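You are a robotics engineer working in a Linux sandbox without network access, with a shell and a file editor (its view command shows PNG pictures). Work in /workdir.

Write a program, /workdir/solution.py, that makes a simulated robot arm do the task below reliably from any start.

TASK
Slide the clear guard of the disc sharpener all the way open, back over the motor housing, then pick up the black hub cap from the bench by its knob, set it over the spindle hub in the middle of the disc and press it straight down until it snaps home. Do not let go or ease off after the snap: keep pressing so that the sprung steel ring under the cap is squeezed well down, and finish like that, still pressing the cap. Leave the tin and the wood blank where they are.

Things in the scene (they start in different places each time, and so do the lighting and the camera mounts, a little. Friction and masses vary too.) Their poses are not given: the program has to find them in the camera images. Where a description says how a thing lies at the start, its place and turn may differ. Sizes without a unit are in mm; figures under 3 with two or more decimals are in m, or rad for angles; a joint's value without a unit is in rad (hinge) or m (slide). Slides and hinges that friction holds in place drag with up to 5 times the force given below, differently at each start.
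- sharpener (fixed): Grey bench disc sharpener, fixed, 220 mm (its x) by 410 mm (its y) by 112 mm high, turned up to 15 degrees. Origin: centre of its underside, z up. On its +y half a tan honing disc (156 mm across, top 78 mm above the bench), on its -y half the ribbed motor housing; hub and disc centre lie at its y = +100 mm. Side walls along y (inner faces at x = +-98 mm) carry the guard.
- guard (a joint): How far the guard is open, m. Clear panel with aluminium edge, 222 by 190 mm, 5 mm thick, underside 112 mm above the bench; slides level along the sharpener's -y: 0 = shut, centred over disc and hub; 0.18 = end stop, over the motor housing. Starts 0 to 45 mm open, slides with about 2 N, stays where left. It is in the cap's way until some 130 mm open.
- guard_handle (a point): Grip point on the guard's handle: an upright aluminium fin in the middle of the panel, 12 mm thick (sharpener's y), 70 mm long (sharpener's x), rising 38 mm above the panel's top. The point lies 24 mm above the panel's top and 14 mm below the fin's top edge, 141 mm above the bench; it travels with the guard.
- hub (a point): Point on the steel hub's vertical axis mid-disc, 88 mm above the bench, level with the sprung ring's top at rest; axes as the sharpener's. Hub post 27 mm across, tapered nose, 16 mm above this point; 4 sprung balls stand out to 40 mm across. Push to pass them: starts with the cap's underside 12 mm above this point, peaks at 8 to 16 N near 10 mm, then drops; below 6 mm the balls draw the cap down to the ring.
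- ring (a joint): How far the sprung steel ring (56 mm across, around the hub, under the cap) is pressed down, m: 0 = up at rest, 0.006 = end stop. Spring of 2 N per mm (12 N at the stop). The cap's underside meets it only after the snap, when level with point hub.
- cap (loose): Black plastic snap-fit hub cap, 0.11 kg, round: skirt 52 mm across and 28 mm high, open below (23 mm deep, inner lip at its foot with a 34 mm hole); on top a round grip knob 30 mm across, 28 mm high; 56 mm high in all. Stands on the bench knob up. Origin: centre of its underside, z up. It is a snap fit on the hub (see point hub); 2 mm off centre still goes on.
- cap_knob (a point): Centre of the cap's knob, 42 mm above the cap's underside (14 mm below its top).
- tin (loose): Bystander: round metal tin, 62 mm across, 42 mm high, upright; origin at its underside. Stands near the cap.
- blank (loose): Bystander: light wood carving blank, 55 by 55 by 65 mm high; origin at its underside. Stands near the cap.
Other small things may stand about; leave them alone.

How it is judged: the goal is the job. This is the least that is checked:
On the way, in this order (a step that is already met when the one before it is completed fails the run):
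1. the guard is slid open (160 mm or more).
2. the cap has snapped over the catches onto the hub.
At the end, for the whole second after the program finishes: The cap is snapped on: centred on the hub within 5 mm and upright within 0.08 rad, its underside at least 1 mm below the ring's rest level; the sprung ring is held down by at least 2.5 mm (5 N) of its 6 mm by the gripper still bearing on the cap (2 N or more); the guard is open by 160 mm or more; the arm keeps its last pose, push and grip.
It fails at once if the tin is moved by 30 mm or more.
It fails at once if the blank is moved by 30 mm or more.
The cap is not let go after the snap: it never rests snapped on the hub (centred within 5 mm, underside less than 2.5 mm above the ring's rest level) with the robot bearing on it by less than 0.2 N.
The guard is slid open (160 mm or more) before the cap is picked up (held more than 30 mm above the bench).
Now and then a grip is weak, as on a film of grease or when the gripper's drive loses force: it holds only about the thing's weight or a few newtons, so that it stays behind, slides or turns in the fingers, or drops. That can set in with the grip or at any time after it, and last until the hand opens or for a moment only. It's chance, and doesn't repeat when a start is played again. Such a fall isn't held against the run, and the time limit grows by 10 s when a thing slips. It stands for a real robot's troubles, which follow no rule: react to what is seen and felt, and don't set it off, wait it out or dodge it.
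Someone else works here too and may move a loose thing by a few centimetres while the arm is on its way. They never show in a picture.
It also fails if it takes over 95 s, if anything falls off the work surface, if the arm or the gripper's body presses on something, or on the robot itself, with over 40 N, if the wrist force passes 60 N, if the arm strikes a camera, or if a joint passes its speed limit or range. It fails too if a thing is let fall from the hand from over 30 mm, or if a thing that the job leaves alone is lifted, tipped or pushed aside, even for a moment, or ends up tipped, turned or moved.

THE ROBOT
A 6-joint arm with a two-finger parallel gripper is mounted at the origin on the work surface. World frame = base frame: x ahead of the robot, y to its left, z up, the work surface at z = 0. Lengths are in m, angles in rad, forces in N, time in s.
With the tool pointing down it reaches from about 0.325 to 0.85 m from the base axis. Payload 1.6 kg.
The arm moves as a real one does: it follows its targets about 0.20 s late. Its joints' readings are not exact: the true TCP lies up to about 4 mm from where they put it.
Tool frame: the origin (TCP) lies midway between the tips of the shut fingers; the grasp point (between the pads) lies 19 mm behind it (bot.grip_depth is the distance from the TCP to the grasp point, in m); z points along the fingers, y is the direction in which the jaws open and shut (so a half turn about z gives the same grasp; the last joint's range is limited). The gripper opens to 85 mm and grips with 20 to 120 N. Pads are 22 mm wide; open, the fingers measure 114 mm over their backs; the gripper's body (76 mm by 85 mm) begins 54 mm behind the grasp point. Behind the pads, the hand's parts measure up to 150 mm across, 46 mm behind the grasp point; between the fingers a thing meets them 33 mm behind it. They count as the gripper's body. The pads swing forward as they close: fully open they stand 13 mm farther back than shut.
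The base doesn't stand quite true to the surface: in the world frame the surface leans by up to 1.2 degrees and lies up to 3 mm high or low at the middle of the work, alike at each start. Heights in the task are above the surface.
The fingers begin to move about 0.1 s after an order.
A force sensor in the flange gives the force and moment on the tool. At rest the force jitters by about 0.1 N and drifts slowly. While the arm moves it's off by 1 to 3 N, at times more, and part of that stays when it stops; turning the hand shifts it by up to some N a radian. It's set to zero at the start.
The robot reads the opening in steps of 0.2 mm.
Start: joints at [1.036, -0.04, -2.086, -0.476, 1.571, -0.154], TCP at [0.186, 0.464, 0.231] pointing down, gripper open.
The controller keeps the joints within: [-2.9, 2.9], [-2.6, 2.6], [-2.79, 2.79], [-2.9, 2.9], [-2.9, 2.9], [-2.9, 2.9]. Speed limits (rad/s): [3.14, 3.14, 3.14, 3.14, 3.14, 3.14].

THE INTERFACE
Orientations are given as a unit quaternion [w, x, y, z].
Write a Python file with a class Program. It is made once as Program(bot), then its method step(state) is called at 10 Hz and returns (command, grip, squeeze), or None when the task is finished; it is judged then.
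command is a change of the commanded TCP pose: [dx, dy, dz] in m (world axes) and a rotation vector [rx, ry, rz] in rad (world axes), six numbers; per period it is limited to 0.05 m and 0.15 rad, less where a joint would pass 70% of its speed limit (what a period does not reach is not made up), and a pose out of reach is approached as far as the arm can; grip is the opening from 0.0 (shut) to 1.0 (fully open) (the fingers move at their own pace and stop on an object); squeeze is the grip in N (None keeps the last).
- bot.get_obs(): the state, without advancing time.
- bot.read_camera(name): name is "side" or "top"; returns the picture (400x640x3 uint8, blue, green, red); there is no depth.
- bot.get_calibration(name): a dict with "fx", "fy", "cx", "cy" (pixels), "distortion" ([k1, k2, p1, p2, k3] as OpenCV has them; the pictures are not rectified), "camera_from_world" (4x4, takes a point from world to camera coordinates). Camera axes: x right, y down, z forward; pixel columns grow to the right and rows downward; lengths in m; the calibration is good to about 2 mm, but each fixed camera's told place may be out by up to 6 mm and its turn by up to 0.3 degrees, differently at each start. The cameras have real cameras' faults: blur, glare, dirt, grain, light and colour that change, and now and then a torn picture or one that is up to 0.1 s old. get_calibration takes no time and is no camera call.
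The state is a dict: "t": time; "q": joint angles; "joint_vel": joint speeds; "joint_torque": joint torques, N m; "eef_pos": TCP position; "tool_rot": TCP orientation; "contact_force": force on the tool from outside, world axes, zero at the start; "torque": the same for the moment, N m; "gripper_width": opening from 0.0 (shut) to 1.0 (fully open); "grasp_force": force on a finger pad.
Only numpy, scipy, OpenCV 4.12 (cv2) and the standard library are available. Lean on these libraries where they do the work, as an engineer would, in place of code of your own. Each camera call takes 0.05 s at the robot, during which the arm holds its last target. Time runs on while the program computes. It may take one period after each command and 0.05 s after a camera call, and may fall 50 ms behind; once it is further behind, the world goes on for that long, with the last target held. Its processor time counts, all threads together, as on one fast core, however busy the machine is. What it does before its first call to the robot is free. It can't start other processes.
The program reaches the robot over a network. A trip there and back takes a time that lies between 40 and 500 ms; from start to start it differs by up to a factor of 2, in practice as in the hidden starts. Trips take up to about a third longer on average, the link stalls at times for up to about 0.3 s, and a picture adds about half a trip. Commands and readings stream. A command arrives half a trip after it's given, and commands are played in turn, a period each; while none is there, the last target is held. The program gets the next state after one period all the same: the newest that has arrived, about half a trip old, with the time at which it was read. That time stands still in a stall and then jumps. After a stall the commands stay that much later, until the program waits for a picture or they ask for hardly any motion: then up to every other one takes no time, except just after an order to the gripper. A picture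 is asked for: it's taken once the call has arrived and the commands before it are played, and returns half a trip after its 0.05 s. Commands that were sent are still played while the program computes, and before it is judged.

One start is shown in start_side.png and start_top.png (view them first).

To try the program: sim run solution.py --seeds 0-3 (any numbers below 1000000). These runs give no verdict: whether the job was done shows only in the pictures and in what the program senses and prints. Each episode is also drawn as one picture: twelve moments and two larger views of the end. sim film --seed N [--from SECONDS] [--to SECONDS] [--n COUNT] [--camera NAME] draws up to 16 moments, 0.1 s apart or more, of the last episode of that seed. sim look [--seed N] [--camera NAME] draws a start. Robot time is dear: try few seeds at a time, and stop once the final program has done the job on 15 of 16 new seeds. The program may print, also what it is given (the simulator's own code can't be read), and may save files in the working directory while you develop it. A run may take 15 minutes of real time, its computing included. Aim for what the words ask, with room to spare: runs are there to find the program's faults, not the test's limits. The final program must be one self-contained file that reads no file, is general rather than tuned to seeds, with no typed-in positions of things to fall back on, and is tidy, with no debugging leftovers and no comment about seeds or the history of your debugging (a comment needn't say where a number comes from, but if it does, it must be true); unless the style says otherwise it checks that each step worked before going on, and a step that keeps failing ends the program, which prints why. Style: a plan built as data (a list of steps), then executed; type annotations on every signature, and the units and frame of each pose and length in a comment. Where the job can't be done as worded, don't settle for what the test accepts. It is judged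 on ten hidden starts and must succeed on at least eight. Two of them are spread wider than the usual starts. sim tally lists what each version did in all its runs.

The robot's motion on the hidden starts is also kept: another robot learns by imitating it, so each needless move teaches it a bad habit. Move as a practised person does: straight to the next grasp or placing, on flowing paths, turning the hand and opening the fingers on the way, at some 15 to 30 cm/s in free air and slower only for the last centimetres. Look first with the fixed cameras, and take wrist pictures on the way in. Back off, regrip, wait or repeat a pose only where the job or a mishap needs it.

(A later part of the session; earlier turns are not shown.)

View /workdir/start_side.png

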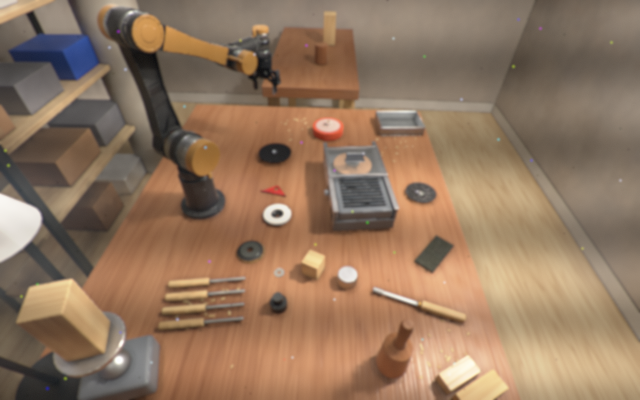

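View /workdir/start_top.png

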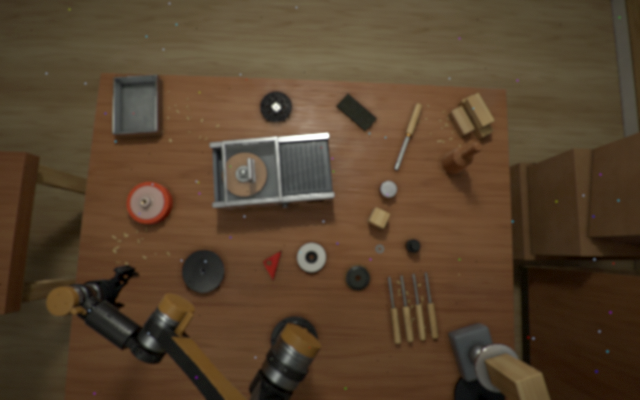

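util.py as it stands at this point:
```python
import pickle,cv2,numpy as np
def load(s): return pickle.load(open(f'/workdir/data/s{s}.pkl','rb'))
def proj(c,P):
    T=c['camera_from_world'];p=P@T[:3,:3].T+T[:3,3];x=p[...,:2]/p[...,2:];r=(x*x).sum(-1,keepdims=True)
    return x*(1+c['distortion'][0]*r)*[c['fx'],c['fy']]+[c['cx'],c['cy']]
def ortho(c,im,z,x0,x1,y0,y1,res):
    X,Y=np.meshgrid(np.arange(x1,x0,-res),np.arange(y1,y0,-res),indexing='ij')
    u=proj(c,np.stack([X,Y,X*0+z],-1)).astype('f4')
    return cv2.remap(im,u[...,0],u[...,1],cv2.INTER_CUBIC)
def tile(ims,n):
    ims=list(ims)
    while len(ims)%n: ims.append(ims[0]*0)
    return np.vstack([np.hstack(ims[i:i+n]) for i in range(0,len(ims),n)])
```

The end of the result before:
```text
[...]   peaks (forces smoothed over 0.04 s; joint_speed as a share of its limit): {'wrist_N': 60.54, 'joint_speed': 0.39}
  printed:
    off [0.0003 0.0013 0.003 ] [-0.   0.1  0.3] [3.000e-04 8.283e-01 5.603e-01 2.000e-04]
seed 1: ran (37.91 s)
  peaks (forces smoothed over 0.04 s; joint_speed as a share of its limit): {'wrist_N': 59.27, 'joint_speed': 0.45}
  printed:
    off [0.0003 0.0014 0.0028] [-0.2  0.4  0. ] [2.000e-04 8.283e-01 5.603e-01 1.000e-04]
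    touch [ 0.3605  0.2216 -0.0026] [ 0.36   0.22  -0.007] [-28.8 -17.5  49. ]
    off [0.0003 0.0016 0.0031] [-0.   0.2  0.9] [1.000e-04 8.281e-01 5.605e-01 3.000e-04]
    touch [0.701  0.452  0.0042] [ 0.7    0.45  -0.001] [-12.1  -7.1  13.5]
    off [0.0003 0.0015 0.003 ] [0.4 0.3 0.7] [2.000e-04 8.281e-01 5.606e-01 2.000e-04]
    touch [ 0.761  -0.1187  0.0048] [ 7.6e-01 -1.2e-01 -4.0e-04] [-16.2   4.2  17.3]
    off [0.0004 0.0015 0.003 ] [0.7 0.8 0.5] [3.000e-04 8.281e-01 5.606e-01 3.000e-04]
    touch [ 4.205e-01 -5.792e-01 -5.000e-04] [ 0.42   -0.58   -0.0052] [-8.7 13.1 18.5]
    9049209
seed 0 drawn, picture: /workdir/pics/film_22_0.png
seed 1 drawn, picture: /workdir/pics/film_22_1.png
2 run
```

```bash
cd /workdir; python3 - <<'E'
import pickle,numpy as np
np.set_printoptions(suppress=True,linewidth=200,precision=2)
L=pickle.load(open('data/p9049209.pkl','rb'))
for i,(s,p) in enumerate(L[:100]):
  if i<38 or i>66: print(i,round(s['t'],2),p*1e3,s['eef_pos']*1e3,s['contact_force'],s['torque']*10,round(s['gripper_width'],2),round(s['grasp_force'],1))
for i in (80,170,260,350): print(L[i][0]['q'],L[i][1])
E
```

View /workdir/pics/film_22_1.png

```text
0 0.0 [188.26 459.13 228.31] [185.72 462.67 228.73] [0. 0. 0.] [0.11 0.07 0.04] 1.0 0.0
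1 0.04 [195.37 449.22 227.14] [185.71 462.65 228.72] [-0.23  0.06  0.15] [ 0.04  0.12 -0.05] 1.0 0.0
2 0.14 [206.3  434.01 225.34] [185.73 462.66 228.74] [ 0.02 -0.03  0.05] [0.09 0.08 0.01] 1.0 0.0
3 0.23 [220.27 414.56 223.04] [186.18 462.34 228.98] [ 0.01  0.21 -0.19] [ 0.24 -0.06  0.07] 0.9 0.0
4 0.34 [236.53 391.92 220.36] [188.28 458.82 229.27] [-2.47  2.14  0.36] [1.35 1.91 0.03] 0.72 0.0
5 0.45 [254.31 367.16 217.42] [196.11 448.73 228.71] [-0.55  1.16  0.59] [0.41 0.28 0.02] 0.53 0.0
6 0.55 [272.86 341.33 214.37] [207.05 434.29 227.28] [-0.09  1.59  0.62] [0.36 0.38 0.09] 0.35 0.0
7 0.64 [291.41 315.51 211.31] [219.53 417.49 225.39] [-0.47  1.01 -0.51] [0.21 0.1  0.2 ] 0.17 0.0
8 0.74 [309.19 290.75 208.38] [235.31 396.12 222.96] [-0.34  1.2  -0.59] [0.15 0.13 0.06] 0.01 0.0
9 0.84 [325.45 268.11 205.7 ] [252.66 372.46 220.17] [-0.28  0.3   0.77] [ 0.08 -0.02  0.03] 0.0 0.0
10 0.95 [339.42 248.65 203.39] [272.35 345.44 216.97] [0.03 0.69 0.01] [-0.04  0.03  0.04] 0.0 0.0
11 1.03 [350.35 233.44 201.59] [287.74 324.27 214.44] [-0.4  -0.25  1.09] [ 0.05  0.03 -0.14] 0.0 0.0
12 1.15 [357.46 223.54 200.42] [308.1  295.82 211.18] [-0.62  0.01 -1.25] [-0.19 -0.06  0.  ] 0.0 0.0
13 1.25 [360. 220. 200.] [323.47 274.   208.55] [ 0.36 -0.01  0.39] [-0.27 -0.27  0.09] 0.0 0.0
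14 1.34 [360.   220.   194.96] [335.9  256.17 206.44] [ 0.75 -0.22  0.3 ] [-0.31 -0.2  -0.07] 0.0 0.0
15 1.44 [360.   220.   181.28] [346.88 240.43 205.29] [ 1.28  0.01 -0.47] [-0.35 -0.25  0.06] 0.0 0.0
16 1.54 [360.   220.   161.12] [354.27 229.61 204.25] [0.82 0.14 0.25] [-0.42 -0.25  0.05] 0.0 0.0
17 1.64 [360.   220.   136.64] [358.22 224.18 202.31] [-0.11  0.76  0.47] [-0.27 -0.08  0.04] 0.0 0.0
18 1.75 [360. 220. 110.] [359.95 222.26 195.53] [-0.25  0.15  0.62] [-0.12  0.14  0.02] 0.0 0.0
19 1.84 [360.   220.    83.36] [360.66 221.75 184.11] [0.13 0.52 1.46] [-0.27 -0.01  0.07] 0.0 0.0
20 1.94 [360.   220.    58.88] [361.25 221.67 165.99] [1.19 1.09 0.69] [ 0.17  0.08 -0.03] 0.0 0.0
21 2.05 [360.   220.    38.72] [361.74 221.79 141.36] [0.33 0.34 0.51] [-0.2  -0.07 -0.15] 0.0 0.0
22 2.14 [360.   220.    25.04] [362.   221.85 118.22] [ 0.05  1.57 -0.06] [-0.04  0.09  0.21] 0.0 0.0
23 2.24 [360. 220.  20.] [362.01 221.77  92.63] [ 1.24  1.   -0.1 ] [ 0.09 -0.    0.01] 0.0 0.0
24 2.34 [360. 220.  20.] [361.71 221.64  68.79] [0.3  1.06 0.01] [-0.04 -0.07  0.06] 0.0 0.0
25 2.44 [360. 220.  20.] [361.13 221.39  48.74] [-0.07  0.45 -0.36] [ 0.04 -0.06 -0.04] 0.0 0.0
26 2.54 [360. 220.  20.] [360.49 221.11  34.8 ] [ 0.07  0.71 -0.3 ] [ 0.01  0.07 -0.03] 0.0 0.0
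27 2.65 [360. 220.  20.] [360.08 220.99  26.88] [0.14 0.47 0.19] [ 0.07 -0.03  0.01] 0.0 0.0
28 2.73 [360. 220.  20.] [360.2  221.12  24.71] [-0.05  0.11 -0.38] [-0.03 -0.1   0.09] 0.0 0.0
29 2.84 [360. 220.  20.] [360.34 221.3   23.44] [-0.04  0.64  0.05] [ 0.1  -0.04  0.04] 0.0 0.0
30 2.93 [360. 220.  20.] [360.3  221.35  23.03] [-0.39  0.37  0.24] [ 0.08 -0.12  0.09] 0.0 0.0
31 3.04 [360.  220.   19.4] [360.27 221.36  22.81] [-0.23  0.39  0.02] [-0.11 -0.   -0.  ] 0.0 0.0
32 3.14 [360.  220.   18.8] [360.27 221.38  22.73] [-0.12  0.52  0.14] [ 0.08 -0.09  0.22] 0.0 0.0
33 3.25 [360.  220.   18.2] [360.2  221.39  22.64] [0.19 0.6  0.12] [-0.   -0.07 -0.07] 0.0 0.0
34 3.35 [360.  220.   17.6] [360.22 221.39  22.47] [-0.33  0.13  0.4 ] [-0.09  0.02  0.21] 0.0 0.0
35 3.45 [360. 220.  17.] [360.2  221.4   22.03] [-0.31  0.83  0.43] [ 0.13 -0.09  0.23] 0.0 0.0
36 3.54 [360.  220.   16.4] [360.2  221.43  21.56] [ 0.09  0.71 -0.32] [ 0.05 -0.06  0.06] 0.0 0.0
37 3.64 [360.  220.   15.8] [360.2  221.4   20.96] [ 0.62  0.64 -0.21] [ 0.09 -0.1  -0.08] 0.0 0.0
67 6.64 [360.  220.   -2.2] [360.09 221.54   2.96] [0.27 0.48 0.34] [-0.12 -0.11 -0.07] 0.0 0.0
68 6.75 [360.  220.   -2.8] [360.08 221.55   2.32] [0.3  0.51 0.35] [-0.03 -0.04 -0.05] 0.0 0.0
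69 6.83 [360.  220.   -3.4] [360.1  221.54   1.87] [0.2  0.64 0.52] [ 0.07 -0.03  0.02] 0.0 0.0
70 6.94 [360. 220.  -4.] [360.12 221.55   1.18] [0.67 0.81 0.27] [ 0.06 -0.04 -0.05] 0.0 0.0
71 7.04 [360.  220.   -4.6] [360.1  221.54   0.58] [0.71 0.47 0.22] [ 0.02 -0.01  0.09] 0.0 0.0
72 7.14 [360.  220.   -5.2] [360.13 221.55  -0.01] [0.33 0.16 0.42] [0.02 0.03 0.1 ] 0.0 0.0
73 7.25 [360.  220.   -5.8] [360.11 221.54  -0.68] [-0.12  0.11  0.26] [-0.07 -0.06  0.15] 0.0 0.0
74 7.34 [360.  220.   -6.4] [360.11 221.54  -1.23] [-0.01  0.4   0.44] [-0.06 -0.06 -0.01] 0.0 0.0
75 7.44 [360. 220.  -7.] [360.09 221.55  -1.83] [-0.42  0.07  0.48] [-0.1  -0.09 -0.01] 0.0 0.0
76 7.54 [360. 220.  -7.] [360.17 221.56  -2.31] [-3.25 -1.62  6.06] [-3.24  5.37 -0.09] -0.0 2.9
77 7.64 [360. 220.  -7.] [360.33 221.59  -2.44] [-15.96  -8.65  24.34] [-16.67  30.62  -0.09] -0.0 12.1
78 7.75 [360. 220.  -7.] [360.39 221.61  -2.52] [-23.76 -14.    38.76] [-26.79  46.33  -0.21] -0.0 19.2
79 7.83 [360. 220.  -7.] [360.44 221.62  -2.57] [-26.93 -15.77  44.71] [-30.93  52.5   -0.35] -0.0 22.3
80 7.94 [360. 220.  -7.] [360.46 221.64  -2.55] [-28.38 -16.81  47.76] [-32.82  55.58  -0.55] -0.0 23.8
81 8.04 [360. 220.  -7.] [360.48 221.65  -2.57] [-28.96 -17.35  48.77] [-33.33  56.64  -0.39] -0.0 24.2
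82 8.14 [360.  220.   -1.2] [360.47 221.64  -2.57] [-29.   -17.13  49.04] [-33.43  57.02  -0.4 ] -0.0 24.4
83 8.23 [360.   220.    14.53] [360.49 221.63  -2.57] [-28.99 -17.05  48.92] [-33.56  56.87  -0.43] -0.0 24.4
84 8.32 [360.   220.    37.71] [360.46 221.62  -2.58] [-29.05 -17.1   49.2 ] [-33.61  56.99  -0.25] -0.0 24.4
85 8.44 [360.   220.    65.86] [360.2  221.57  -2.36] [-5.79 -3.22 11.87] [-7.03 10.86 -0.13] -0.0 6.0
86 8.54 [360.  220.   96.5] [359.71 222.06   1.96] [-0.06  0.58 -1.12] [0.08 0.04 0.01] 0.0 0.0
87 8.63 [360.   220.   127.14] [360.44 222.28  13.6 ] [-0.02  0.6  -0.66] [-0.12 -0.06  0.03] 0.0 0.0
88 8.74 [360.   220.   155.29] [360.34 222.26  34.45] [ 0.42 -0.1  -1.24] [-0.09  0.09 -0.03] 0.0 0.0
89 8.85 [360.   220.   178.47] [361.16 222.57  61.94] [ 0.45  0.04 -0.37] [-0.21 -0.07  0.06] 0.0 0.0
90 8.93 [360.  220.  194.2] [361.75 222.81  85.61] [-0.52  0.42 -1.74] [-0.13  0.04  0.14] 0.0 0.0
91 9.04 [360. 220. 200.] [362.2  222.97 117.34] [ 0.69 -0.03 -0.9 ] [-0.19  0.02 -0.09] 0.0 0.0
92 9.13 [363.39 222.29 200.  ] [362.25 223.07 142.98] [0.17 0.48 0.46] [-0.   -0.17 -0.06] 0.0 0.0
93 9.24 [373.01 228.8  200.  ] [361.74 223.22 169.03] [0.58 0.56 0.43] [-0.04  0.04  0.05] 0.0 0.0
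94 9.35 [388.03 238.96 200.  ] [360.83 223.57 187.41] [-0.22 -0.15  0.63] [-0.05  0.12  0.06] 0.0 0.0
95 9.45 [407.61 252.21 200.  ] [361.18 223.67 196.18] [-0.1  -0.01  0.45] [-0.15  0.09 -0.07] 0.0 0.0
96 9.54 [430.93 267.98 200.  ] [364.37 225.23 200.09] [-0.52  0.49  0.25] [-0.14  0.45  0.11] 0.0 0.0
97 9.65 [457.16 285.73 200.  ] [373.18 230.89 201.89] [-0.02 -0.56  0.47] [-0.24  0.18 -0.06] 0.0 0.0
98 9.74 [485.47 304.87 200.  ] [385.11 238.85 202.32] [-0.2  -0.46  0.69] [-0.4   0.26 -0.04] 0.0 0.0
99 9.82 [515.02 324.86 200.  ] [399.59 248.52 202.78] [0.29 0.   0.34] [-0.25  0.39  0.04] 0.0 0.0
[ 0.37  0.53 -2.54 -1.5   1.57 -0.82] [ 0.36  0.22 -0.01]
[ 0.48  1.13 -0.98 -0.54  1.57 -0.71] [0.7  0.45 0.07]
[-0.25  0.97 -1.32 -0.72  1.57 -1.45] [ 0.76 -0.12  0.07]
[-1.05  0.87 -1.55 -0.85  1.57 -2.24] [ 0.42 -0.58 -0.01]
```

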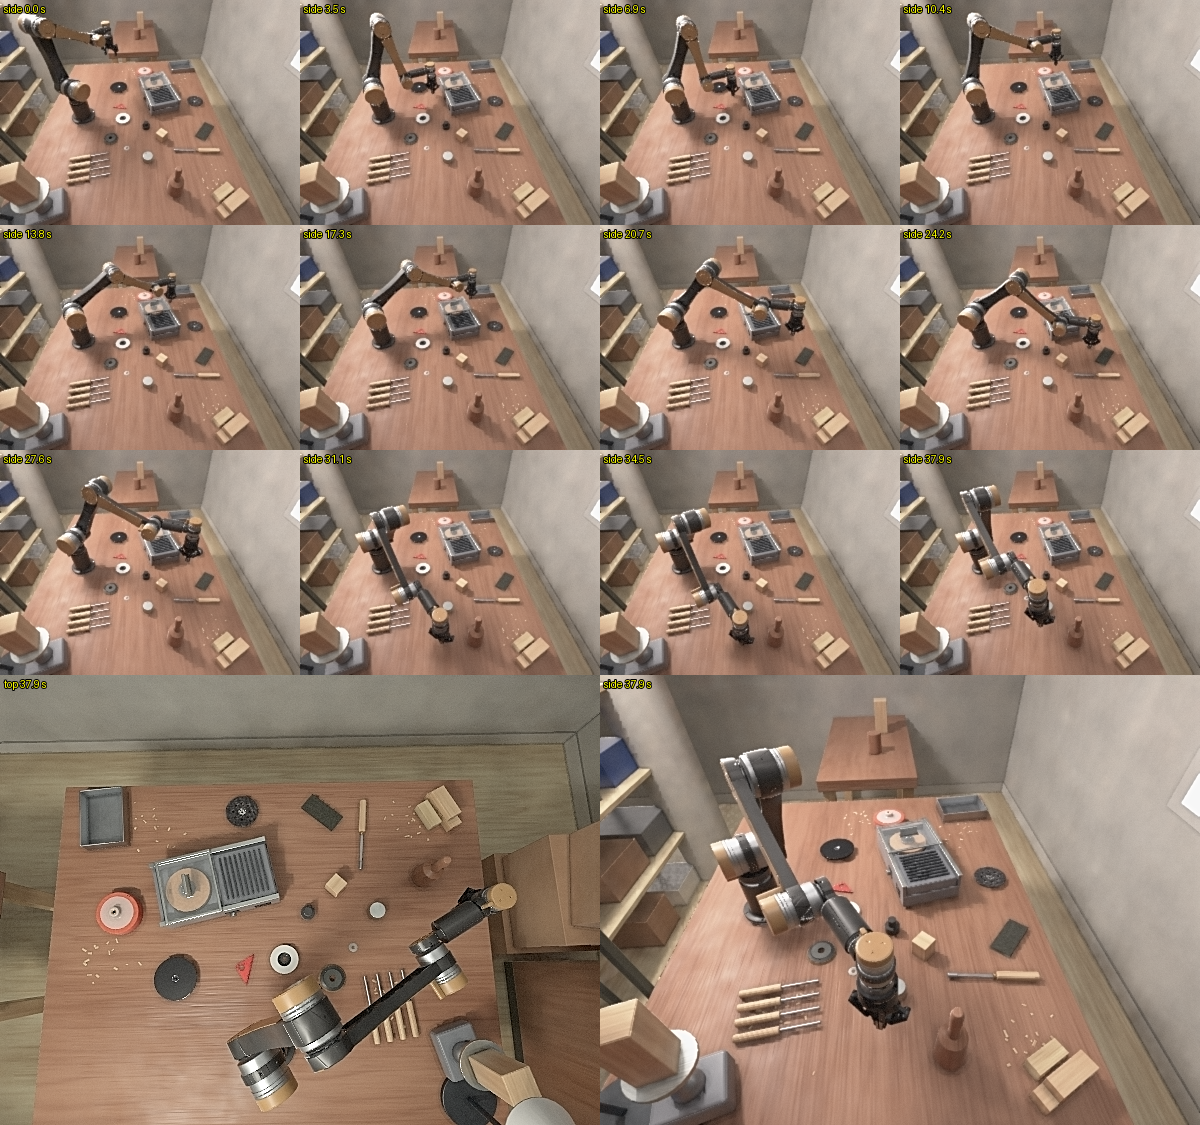

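```bash
cd /workdir; cat > vis.py <<'E'
"""Open the sharpener's guard, fetch the hub cap, snap it on and keep pressing it.

Units are m, rad, N and s. Unless a comment says otherwise, poses are in the
bench frame: the world frame tipped so that the work surface is z = 0.
"Sharpener axes" are the sharpener's x and y, counted from the hub's axis.
"""
from __future__ import annotations

from collections import deque
from dataclasses import dataclass
from typing import Any, Callable, Generator, Iterator, Optional, Sequence

import cv2
import numpy as np
from scipy import ndimage, optimize
from scipy.spatial.transform import Rotation

Array = np.ndarray
State = dict[str, Any]
Command = tuple[Array, float, float]  # TCP change (m and rad, world), opening (0..1), squeeze (N)
Motion = Iterator[Command]

# The base's mounting, alike at each start; measured by touching the bench.
BENCH_ROTATION = Rotation.from_rotvec([-0.0004, -0.0182, 0.0])  # rad, bench axes in the world
BENCH_ORIGIN = np.array([0.0, 0.0, -0.0084])  # m, world
WORK_X, WORK_Y = (0.20, 0.86), (-0.66, 0.56)  # m, the part of the bench that is searched

# Sizes in m; heights are above the bench.
DISC_RADIUS, DISC_Z = 0.078, 0.078
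BODY_HALF = np.array([0.110, 0.205])  # sharpener axes
BODY_CENTRE = np.array([0.0, -0.100])  # sharpener axes
GUARD_Z, GUARD_HALF_LENGTH, GUARD_TRAVEL = 0.117, 0.095, 0.180
FIN_TOP_Z, FIN_THICKNESS = 0.155, 0.012
RING_Z, HUB_TOP_Z = 0.088, 0.104
KNOB_DIAMETER = 0.030

Shape = tuple[tuple[float, float, float], ...]  # upright cylinders: radius, bottom, top (m)
CAP: Shape = ((0.026, 0.0, 0.028), (0.015, 0.028, 0.056))
TIN: Shape = ((0.031, 0.0, 0.042),)
BLANK: Shape = ((0.031, 0.0, 0.065),)


class Mishap(Exception):
    """A step did not have the effect that it should have."""


def turn(yaw: float) -> Array:
    """2x2 rotation by yaw (rad)."""
    return np.array([[np.cos(yaw), -np.sin(yaw)], [np.sin(yaw), np.cos(yaw)]])


def grid(xs: Array, ys: Array) -> Array:
    """All points (m) with these coordinates, indexed [x, y]."""
    return np.stack(np.meshgrid(xs, ys, indexing="ij"), -1)


def circle(count: int) -> Array:
    """Evenly spread unit vectors in the plane."""
    angles = np.linspace(0.0, 2 * np.pi, count, endpoint=False)
    return np.stack([np.cos(angles), np.sin(angles)], -1)


# ---------------------------------------------------------------- seeing


class View:
    """One calibrated picture."""

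    def __init__(self, picture: Array, calibration: dict[str, Any]) -> None:
        pose = np.asarray(calibration["camera_from_world"])
        self.rotation = pose[:3, :3] @ BENCH_ROTATION.as_matrix()  # camera from bench
        self.shift = pose[:3, :3] @ BENCH_ORIGIN + pose[:3, 3]  # m, camera frame
        self.eye = -self.rotation.T @ self.shift  # m
        self.focal = np.array([calibration["fx"], calibration["fy"]])  # px
        self.centre = np.array([calibration["cx"], calibration["cy"]])  # px
        self.distortion = calibration["distortion"]
        self.colour = cv2.medianBlur(picture, 3).astype(np.float32) + 6.0
        blue, green, red = cv2.split(np.log(self.colour))
        self.light = (red + green) / 2
        self.warmth = red - blue  # high on wood and the disc, low on grey, in light or shade

    def project(self, xy: Array, z: float | Array) -> Array:
        """Pixels (column, row) of the points xy (m) at height z (m)."""
        points = xy @ self.rotation[:, :2].T + np.multiply.outer(z, self.rotation[:, 2]) + self.shift
        u, v = points[..., 0] / points[..., 2], points[..., 1] / points[..., 2]
        k1, k2, p1, p2, k3 = self.distortion
        r2 = u * u + v * v
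        gain = 1 + r2 * (k1 + r2 * (k2 + r2 * k3)) + 2 * (p1 * v + p2 * u)
        return np.stack([u * gain + p2 * r2, v * gain + p1 * r2], -1) * self.focal + self.centre

    def sample(self, image: Array, xy: Array, z: float | Array) -> Array:
        """The image's values on a 2-D array of points xy (m) at height z (m)."""
        pixels = self.project(xy, z).astype(np.float32)
        return cv2.remap(image, pixels, None, cv2.INTER_CUBIC, borderMode=cv2.BORDER_REPLICATE)


@dataclass
class Sharpener:
    hub: Array  # m, xy of the hub's axis
    yaw: float  # rad, about z

    def to_bench(self, xy: Array | Sequence[float]) -> Array:
        """Bench xy (m) of points given in sharpener axes (m)."""
        return self.hub + np.asarray(xy) @ turn(self.yaw).T

    def distance(self, xy: Array) -> Array:
        """Level distance (m) from the body to the points xy (m)."""
        outside = np.abs((xy - self.hub) @ turn(self.yaw) - BODY_CENTRE) - BODY_HALF
        return np.linalg.norm(np.maximum(outside, 0), axis=-1) + np.minimum(outside.max(-1), 0)


def fit_disc(view: View, centre: Array) -> Array:
    """Centre (m) of the honing disc, from its rim and a rough centre (m)."""
    rays = circle(90)
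    radii = DISC_RADIUS + np.arange(-0.016, 0.016, 0.0005)  # m
    for _ in range(2):
        profiles = view.sample(view.warmth, centre + rays[:, None] * radii[:, None], DISC_Z)
        fall = -ndimage.gaussian_filter1d(profiles, 4, axis=1, order=1, mode="nearest")
        rim = centre + rays * radii[fall.argmax(1), None]
        rim = rim[fall.max(1) > 0.5 * np.median(fall.max(1))]
        centre = optimize.least_squares(
            lambda fit: np.linalg.norm(rim - fit[:2], axis=1) - fit[2],
            [*centre, DISC_RADIUS], loss="cauchy", f_scale=0.001).x[:2]
    return centre


def find_sharpener(top: View) -> Sharpener:
    """Match a grey box with a tan disc, then refine on the disc's rim and the side walls."""
    cell = 0.005  # m
    places = grid(np.arange(WORK_X[0] - 0.1, WORK_X[1] + 0.1, cell), np.arange(*WORK_Y, cell))
    plan_view = top.sample(top.warmth, places, 0.1)
    window = grid(np.arange(-36, 37) * cell, np.arange(-68, 29) * cell)
    matches = []
    for yaw in np.radians(np.arange(-28, 29, 4)):
        model = Sharpener(np.zeros(2), yaw)
        template = (model.distance(window) > 0.003).astype(np.float32)
        template[np.linalg.norm(window, axis=-1) < DISC_RADIUS] = 0.5
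        _, score, _, (column, row) = cv2.minMaxLoc(
            cv2.matchTemplate(plan_view, template, cv2.TM_CCOEFF_NORMED))
        matches.append((score, yaw, places[row, column] - window[0, 0]))
    score, rough_yaw, hub = max(matches, key=lambda match: match[0])
    if score < 0.5:
        raise Mishap("the sharpener is not to be seen")
    hub = fit_disc(top, hub)

    walls = grid(np.arange(-0.135, 0.135, 0.002), np.arange(-0.28, 0.08, 0.006))
    features = cv2.merge([top.warmth, top.light])

    def smear(yaw: float) -> float:
        profile = top.sample(features, Sharpener(hub, yaw).to_bench(walls), GUARD_Z).mean(1)
        return -float(np.sum(np.diff(profile, axis=0) ** 2))

    yaw = optimize.minimize_scalar(smear, bounds=(rough_yaw - 0.08, rough_yaw + 0.08),
                                   method="bounded", options={"xatol": 3e-4}).x
    return Sharpener(hub, float(yaw))


def find_guard(top: View, sharpener: Sharpener) -> float:
    """How far the guard is open (m), from the bright bars at its two ends."""
    ys = np.arange(-0.32, 0.13, 0.001)  # m, sharpener axes
    places = sharpener.to_bench(grid(np.arange(-0.09, 0.091, 0.005), ys))
    profile = np.median(top.sample(top.light, places, GUARD_Z), axis=0)
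    bars = np.sqrt(ndimage.white_tophat(ndimage.grey_closing(profile, 1), 25))
    openings = np.arange(-0.004, GUARD_TRAVEL + 0.006, 0.001)
    reach = GUARD_HALF_LENGTH - 0.004
    score = np.interp(reach - openings, ys, bars) + np.interp(-reach - openings, ys, bars)
    return float(openings[score.argmax()])
E
cat > t1.py <<'E'
from util import *; from vis import *; import time
o=[]
for s in range(20):
    d=load(s);t=time.process_time();T,S=[View(d['img'][n][0],d['cal'][n]) for n in('top','side')]
    sh=find_sharpener(T);g=find_guard(T,sh);h2=fit_disc(S,sh.hub)
    print(s,sh.hub.round(4),round(np.degrees(sh.yaw),2),round(g,3),((h2-sh.hub)*1e3).round(1),round(time.process_time()-t,2))
    im=T.sample(d['img']['top'][0],sh.to_bench(grid(np.arange(-.13,.13,.001),np.arange(-.33,.13,.001))),GUARD_Z)
    pr=np.median(T.sample(T.light,sh.to_bench(grid(np.arange(-.09,.09,.005),np.arange(-.33,.13,.001))),GUARD_Z),0)
    cv2.polylines(im,[np.c_[np.arange(len(pr)),130-(pr-pr.mean())*100].astype('i4')],False,(0,0,255))
    for y in(-91,0,91): x=int(330+y-g*1e3);cv2.line(im,(x,0),(x,40),(0,255,0))
    o.append(im)
cv2.imwrite('pics/a.png',tile(o,4))
E
python3 t1.py
```

View /workdir/pics/a.png

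```text
0 [0.5994 0.1991] -13.83 0.036 [-8.8 -5. ] 0.09
1 [0.5333 0.2878] 12.82 0.155 [  5.7 -21.6] 0.1
2 [0.5677 0.2033] -11.83 0.024 [-2.5  1. ] 0.07
3 [0.5243 0.1931] 1.77 0.002 [ 1.6 -8.5] 0.07
4 [0.6114 0.2242] -12.46 0.026 [-0.2 -2.1] 0.08
5 [0.5942 0.264 ] -6.25 0.156 [-4.9  2. ] 0.07
6 [0.5656 0.2086] -3.41 0.124 [ 6.9 -1.1] 0.07
7 [0.5811 0.2728] -8.02 0.013 [ 0.7 -0.6] 0.1
8 [0.5326 0.2829] 7.95 0.039 [ -2.  -10.6] 0.08
9 [0.5821 0.2046] 7.87 0.141 [-13.1  -2.9] 0.07
10 [0.6134 0.1903] -10.22 0.022 [-2.4 12.5] 0.07
11 [0.5451 0.2248] -13.27 0.036 [6.7 0.5] 0.07
12 [0.5574 0.2823] -9.56 0.018 [-11.8  -8.7] 0.09
13 [0.6063 0.2751] -6.82 0.004 [-9.7 -7.5] 0.07
14 [0.5653 0.2154] 10.17 0.03 [  0.5 -14.6] 0.07
15 [0.5968 0.2658] -13.28 0.025 [ -0.3 -10.7] 0.08
16 [0.5693 0.213 ] -4.62 0.027 [ 2.6 -4.4] 0.06
17 [0.586  0.1933] -3.64 0.008 [  3.8 -11. ] 0.07
18 [0.5732 0.2522] -12.35 0.04 [-0.5  7.6] 0.07
19 [0.5766 0.2817] -12.54 0.014 [ -1.1 -13.2] 0.08
```

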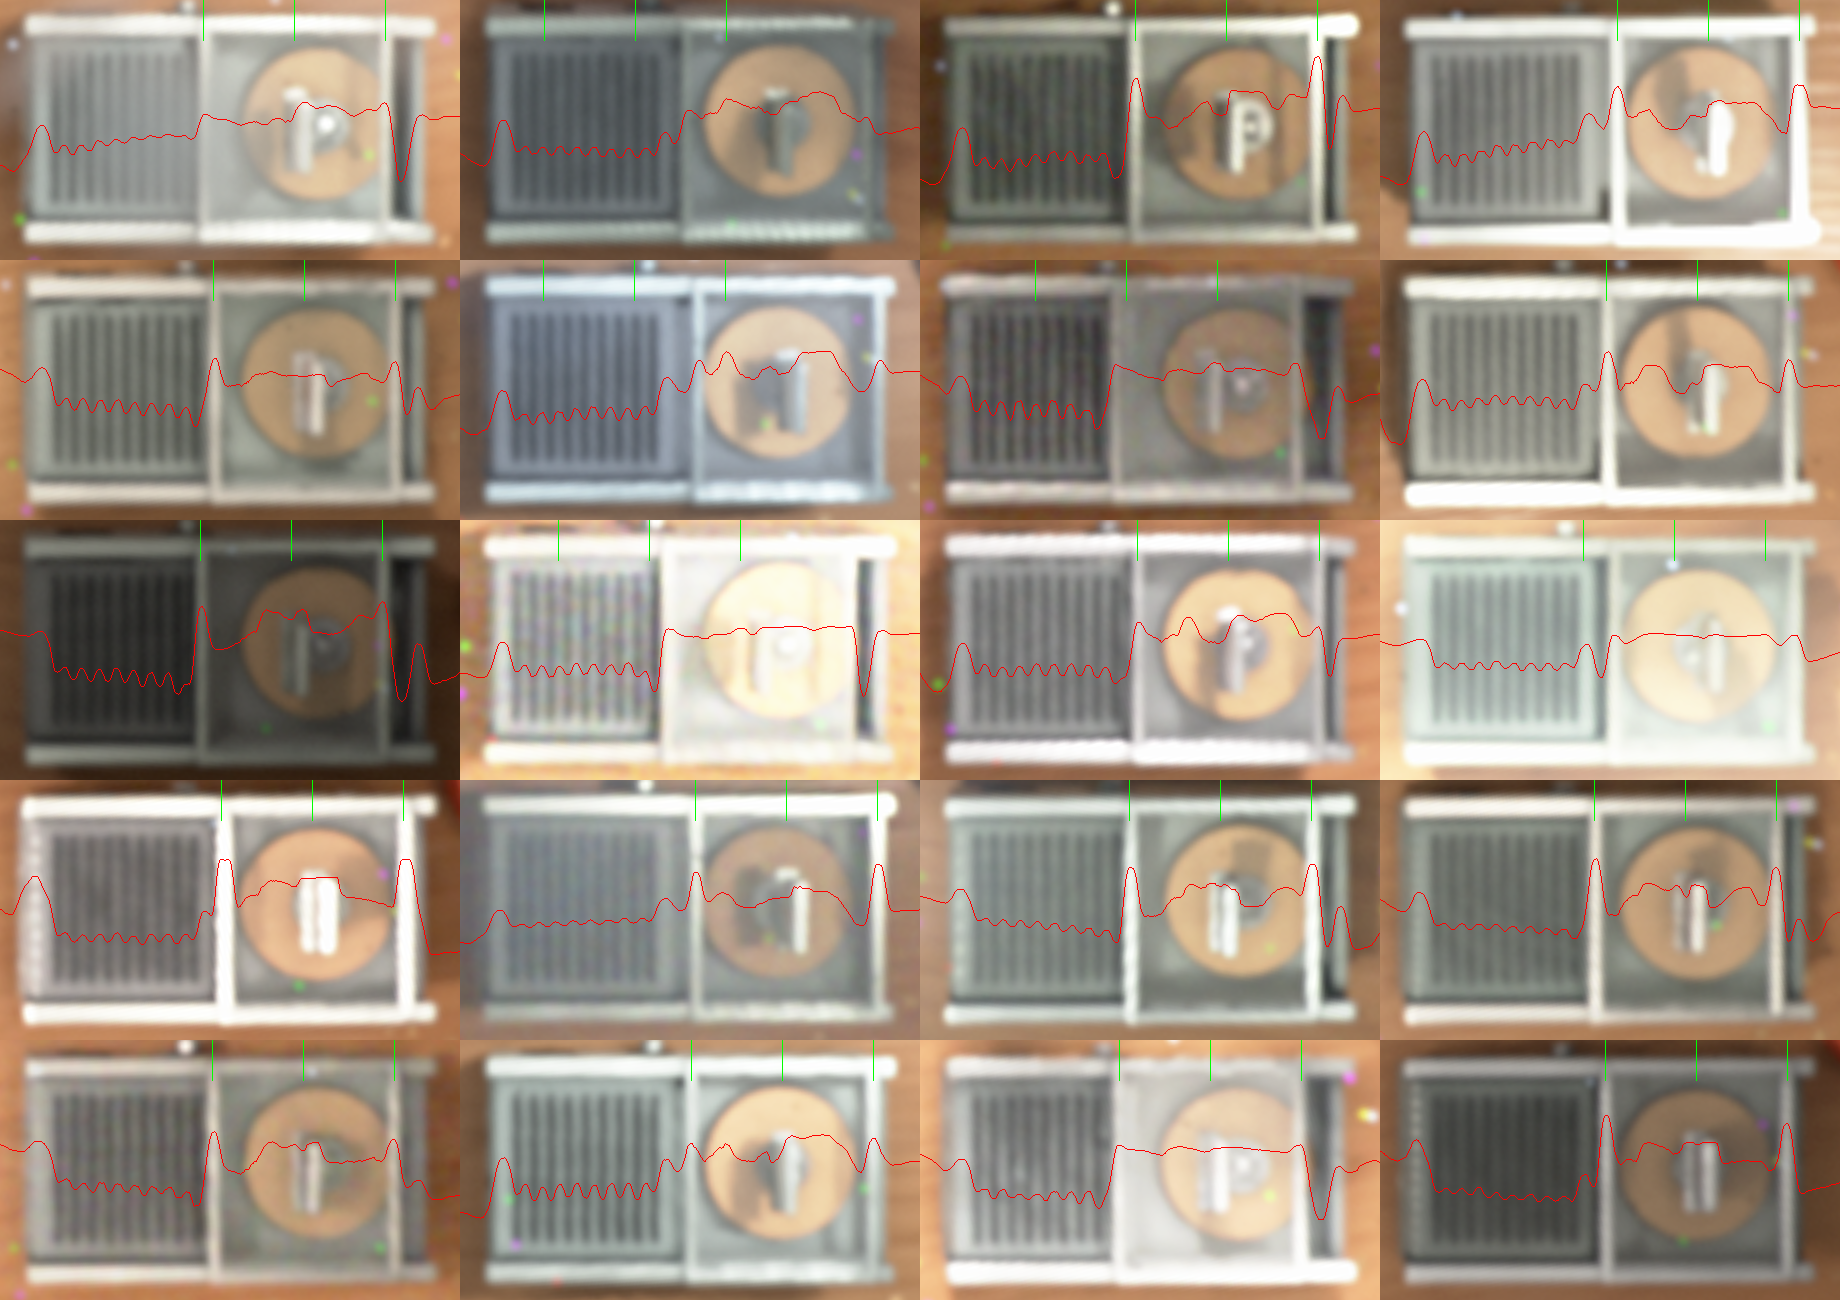

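```bash
cd /workdir; python3 - <<'E'
s=open('vis.py').read()
s=s[:s.index('def find_guard')]
s=s.replace('''

@dataclass
class Sharpener''','''
    def follow(self, xy: Array, z: float, new_z: float) -> Array:
        """Where the sight lines through xy at height z pass height new_z (all m)."""
        return self.eye[:2] + (xy - self.eye[:2]) * (self.eye[2] - new_z) / (self.eye[2] - z)

    def outline(self, shape: Shape, centre: Array, xy: Array, z: float) -> Array:
        """How much (0..1) a shape standing at centre covers the sight lines through xy, z (m)."""
        gaps = []
        for radius, bottom, top in shape:
            start = self.follow(xy, z, bottom) - centre
            run = self.follow(xy, z, top) - centre - start
            share = np.clip(-(start * run).sum(-1) / ((run * run).sum(-1) + 1e-12), 0, 1)
            gaps.append(np.linalg.norm(start + share[..., None] * run, axis=-1) - radius)
        return blurred_inside(np.min(gaps, axis=0))


def blurred_inside(gap: Array) -> Array:
    """Cover (0..1) at a signed distance (m) outside an outline, with the cameras' blur."""
    return 0.5 - 0.5 * np.tanh(gap / 0.005)


def likeness(a: Array, b: Array) -> float:
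    """Correlation of two patches."""
    a, b = a.ravel() - a.mean(), b.ravel() - b.mean()
    return float(a @ b / (np.linalg.norm(a) * np.linalg.norm(b) + 1e-12))


@dataclass
class Sharpener''')
s+='''def find_guard(top: View, sharpener: Sharpener) -> float:
    """How far the nearly shut guard is open (m), from its grey fin against the tan disc."""
    places = sharpener.hub + patch(0.070, 0.002)
    grey = -top.sample(top.warmth, places, DISC_Z)
    hub = top.outline(HUB, sharpener.hub, places, DISC_Z)
    sights = np.array([(top.follow(places, DISC_Z, z) - sharpener.hub) @ turn(sharpener.yaw)
                       for z in np.linspace(GUARD_Z, FIN_TOP_Z, 4)])  # m, sharpener axes

    def match(opening: float) -> float:
        gap = (np.abs(sights + [0.0, opening]) - FIN_HALF).max(-1).min(0)
        return likeness(np.maximum(hub, blurred_inside(gap)), grey)

    return float(max(np.arange(0.0, 0.075, 0.002), key=match))


def fit_shape(view: View, image: Array, shape: Shape, guess: Array) -> tuple[Array, float]:
    """Centre (m) and likeness of a shape that shows as low values of the image near guess (m)."""
    z = (shape[0][1] + shape[-1][2]) / 2
    places = guess + patch(0.052, 0.003)
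    values = -view.sample(image, places, z)
    fit = optimize.minimize(
        lambda centre: -likeness(view.outline(shape, centre, places, z), values), guess,
        method="Nelder-Mead",
        options={"initial_simplex": guess + 0.004 * circle(3), "xatol": 2e-4, "fatol": 1.0})
    return fit.x, -float(fit.fun)


def spots(view: View, image: Array, places: Array, z: float, radius: float) -> Array:
    """By how much a round spot (radius in m, at height z) exceeds most of its surround."""
    cell = places[1, 0, 0] - places[0, 0, 0]
    plan_view = cv2.GaussianBlur(view.sample(image, places, z), (0, 0), 0.003 / cell)

    def ring(distance: float, count: int) -> Array:
        shifts = np.rint(circle(count) * distance / cell).astype(int)
        return np.sort([np.roll(plan_view, shift, (0, 1)) for shift in shifts], axis=0)

    return ring(0.6 * radius, 8)[2] - ring(radius + 0.014, 12)[-3]


def strongest(maps: Sequence[Array], places: Array, count: int) -> list[Array]:
    """The places (m) where all the maps peak, give or take the cameras' disagreement."""
    joint = np.prod([np.maximum(ndimage.maximum_filter(m, 3), 0) for m in maps], axis=0)
    joint = cv2.GaussianBlur(joint, (0, 0), 1.0)
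    found = []
    for _ in range(count):
        found.append(places[np.unravel_index(joint.argmax(), joint.shape)])
        joint[np.linalg.norm(places - found[-1], axis=-1) < 0.045] = 0
    return found
'''
s=s.replace('''# ---------------------------------------------------------------- seeing''','''def patch(radius: float, cell: float) -> Array:
    """One row of grid points (m) that fill a circle round the origin."""
    span = np.arange(-round(radius / cell), round(radius / cell) + 1) * cell
    points = grid(span, span)
    return points[np.linalg.norm(points, axis=-1) <= radius][None]


# ---------------------------------------------------------------- seeing''')
s=s.replace("FIN_TOP_Z, FIN_THICKNESS = 0.155, 0.012","FIN_HALF = np.array([0.035, 0.006])  # sharpener axes\nFIN_TOP_Z = 0.155")
s=s.replace("TIN: Shape","HUB: Shape = ((0.028, DISC_Z, RING_Z), (0.0135, RING_Z, HUB_TOP_Z))\nTIN: Shape")
open('vis.py','w').write(s)
E
cat > t1.py <<'E'
from util import *; from vis import *; import time
o=[]
for s in range(20):
    d=load(s);t=time.process_time();V=T,S=[View(d['img'][n][0],d['cal'][n]) for n in('top','side')]
    sh=find_sharpener(T);g=find_guard(T,sh);h2=fit_disc(S,sh.hub)
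    P=grid(np.arange(*WORK_X,.004),np.arange(*WORK_Y,.004))
    cs=strongest([spots(v,-v.light-v.warmth,P,.028,.026) for v in V],P,3)
    f=[[fit_shape(v,v.light+v.warmth,CAP,c) for v in V] for c in cs]
    fw=[fit_shape(v,v.warmth,CAP,cs[0]) for v in V]
    P=cs[0]+grid(*[np.arange(-.3,.3,.004)]*2); ok=(np.linalg.norm(P-cs[0],axis=-1)>.05)&(sh.distance(P)>.025)
    tin=strongest([spots(v,-v.warmth,P,.04,.031)*ok for v in V],P,2)
    bl=strongest([spots(v,v.light,P,.065,.029)*ok*(np.linalg.norm(P-tin[0],axis=-1)>.05) for v in V],P,2)
    print(s,round(g,3),((h2-sh.hub)*1e3).round(1),cs[0].round(3),((f[0][1][0]-f[0][0][0])*1e3).round(1),[((fw[i][0]-f[0][i][0])*1e3).round(1) for i in(0,1)],[[round(x[1],2) for x in y] for y in f],round(time.process_time()-t,2))
    im=ortho(d['cal']['top'],d['img']['top'][0],.04,.2,.8,-.66,.06,.002)
    for c,col in((cs[0],(0,255,0)),(tin[0],(255,0,0)),(bl[0],(0,0,255)),(bl[1],(0,0,0))):cv2.circle(im,(int((.06-c[1])/.002),int((.8-c[0])/.002)),20,col)
    o.append(im)
cv2.imwrite('pics/a.png',tile(o,5))
E
python3 t1.py
```

View /workdir/pics/a.png

```text
0 0.038 [-8.8 -5. ] [ 0.504 -0.244] [-6.8 -5.3] [array([-0.9,  2.4]), array([-1. , 13.5])] [[0.98, 0.94], [0.86, 0.61], [0.45, 0.62]] 0.29
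1 0.016 [  5.7 -21.6] [ 0.452 -0.136] [  5.7 -21.4] [array([-1. ,  1.1]), array([-1.9, 14.8])] [[0.98, 0.97], [0.8, 0.68], [0.39, 0.58]] 0.35
2 0.026 [-2.5  1. ] [ 0.624 -0.192] [-1.5 -6.5] [array([5.1, 2.4]), array([ 4.3, 25.6])] [[0.93, 0.8], [0.56, 0.67], [0.85, 0.57]] 0.25
3 0.0 [ 1.6 -8.5] [ 0.504 -0.232] [ 2.2 -1.3] [array([4. , 2.9]), array([ 7.2, 19.1])] [[0.95, 0.91], [0.83, 0.55], [0.67, 0.26]] 0.26
4 0.028 [-0.2 -2.1] [ 0.492 -0.444] [ 3.4 -6. ] [array([-2.5, -0.8]), array([-3.7,  8.2])] [[0.96, 0.94], [0.87, 0.64], [0.62, 0.44]] 0.26
5 0.004 [-4.9  2. ] [ 0.484 -0.408] [ 1.8 -4.5] [array([0.1, 1. ]), array([-1.7, 17.9])] [[0.97, 0.9], [0.67, 0.5], [0.44, 0.66]] 0.27
6 0.046 [ 6.9 -1.1] [ 0.444 -0.412] [2.1 2.2] [array([-2.9, -0.3]), array([-3.9, 10.6])] [[0.97, 0.94], [0.86, 0.63], [0.59, 0.56]] 0.25
7 0.014 [ 0.7 -0.6] [ 0.608 -0.356] [-2.8 -1.2] [array([7.2, 0.7]), array([ 8.4, 12.3])] [[0.93, 0.93], [0.83, 0.42], [0.42, 0.64]] 0.3
8 0.04 [ -2.  -10.6] [ 0.368 -0.436] [-0.3 -8.1] [array([-3.7, -6.6]), array([-2.4,  1.8])] [[0.95, 0.95], [0.87, 0.52], [0.72, 0.53]] 0.27
9 0.028 [-13.1  -2.9] [ 0.448 -0.168] [-10.7  -5.3] [array([0.1, 2.5]), array([-3.7, 12.6])] [[0.96, 0.88], [0.53, 0.62], [0.75, 0.63]] 0.27
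10 0.026 [-2.4 12.5] [ 0.536 -0.344] [-1.5  3.8] [array([-1.7,  1.2]), array([-0.7,  4.7])] [[0.97, 0.94], [0.82, 0.53], [0.59, 0.64]] 0.26
11 0.006 [6.7 0.5] [ 0.4   -0.376] [ 5.5 -4.6] [array([-4.1, -0.5]), array([-3.1,  4.5])] [[0.93, 0.93], [0.71, 0.54], [0.78, 0.83]] 0.25
12 0.018 [-11.8  -8.7] [ 0.62  -0.224] [-5.4 -2.6] [array([ 2.5, -5.4]), array([1.7, 1.4])] [[0.95, 0.96], [0.83, 0.56], [0.47, 0.63]] 0.27
13 0.004 [-9.7 -7.5] [ 0.464 -0.204] [ -6.5 -11.5] [array([1.1, 1.6]), array([-0.2, 28.6])] [[0.96, 0.87], [0.83, 0.59], [0.44, 0.64]] 0.26
14 0.032 [  0.5 -14.6] [ 0.684 -0.196] [  5.4 -22.5] [array([ 4.8, -3.6]), array([3. , 3.2])] [[0.94, 0.96], [0.85, 0.52], [0.64, 0.67]] 0.25
15 0.028 [ -0.3 -10.7] [ 0.528 -0.292] [ 0.2 -8.3] [array([ 4.5, -5.4]), array([1.5, 4.1])] [[0.96, 0.96], [0.86, 0.54], [0.59, 0.58]] 0.27
16 0.03 [ 2.6 -4.4] [ 0.524 -0.348] [ 4.7 -4.5] [array([-0.1, -3.8]), array([0.5, 4.4])] [[0.95, 0.95], [0.67, 0.53], [0.46, 0.68]] 0.25
17 0.01 [  3.8 -11. ] [ 0.584 -0.248] [  4.7 -12. ] [array([-0.7,  1.9]), array([-1. ,  5.7])] [[0.97, 0.94], [0.84, 0.54], [0.77, 0.78]] 0.25
18 0.044 [-0.5  7.6] [ 0.572 -0.408] [-1.3 -0.7] [array([-1.5, -0.9]), array([-0.9,  3.9])] [[0.95, 0.94], [0.78, 0.51], [0.63, 0.55]] 0.27
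19 0.016 [ -1.1 -13.2] [ 0.548 -0.384] [ -1.3 -14. ] [array([ 0.5, -6. ]), array([1.3, 2.8])] [[0.96, 0.96], [0.89, 0.58], [0.7, 0.56]] 0.27
```

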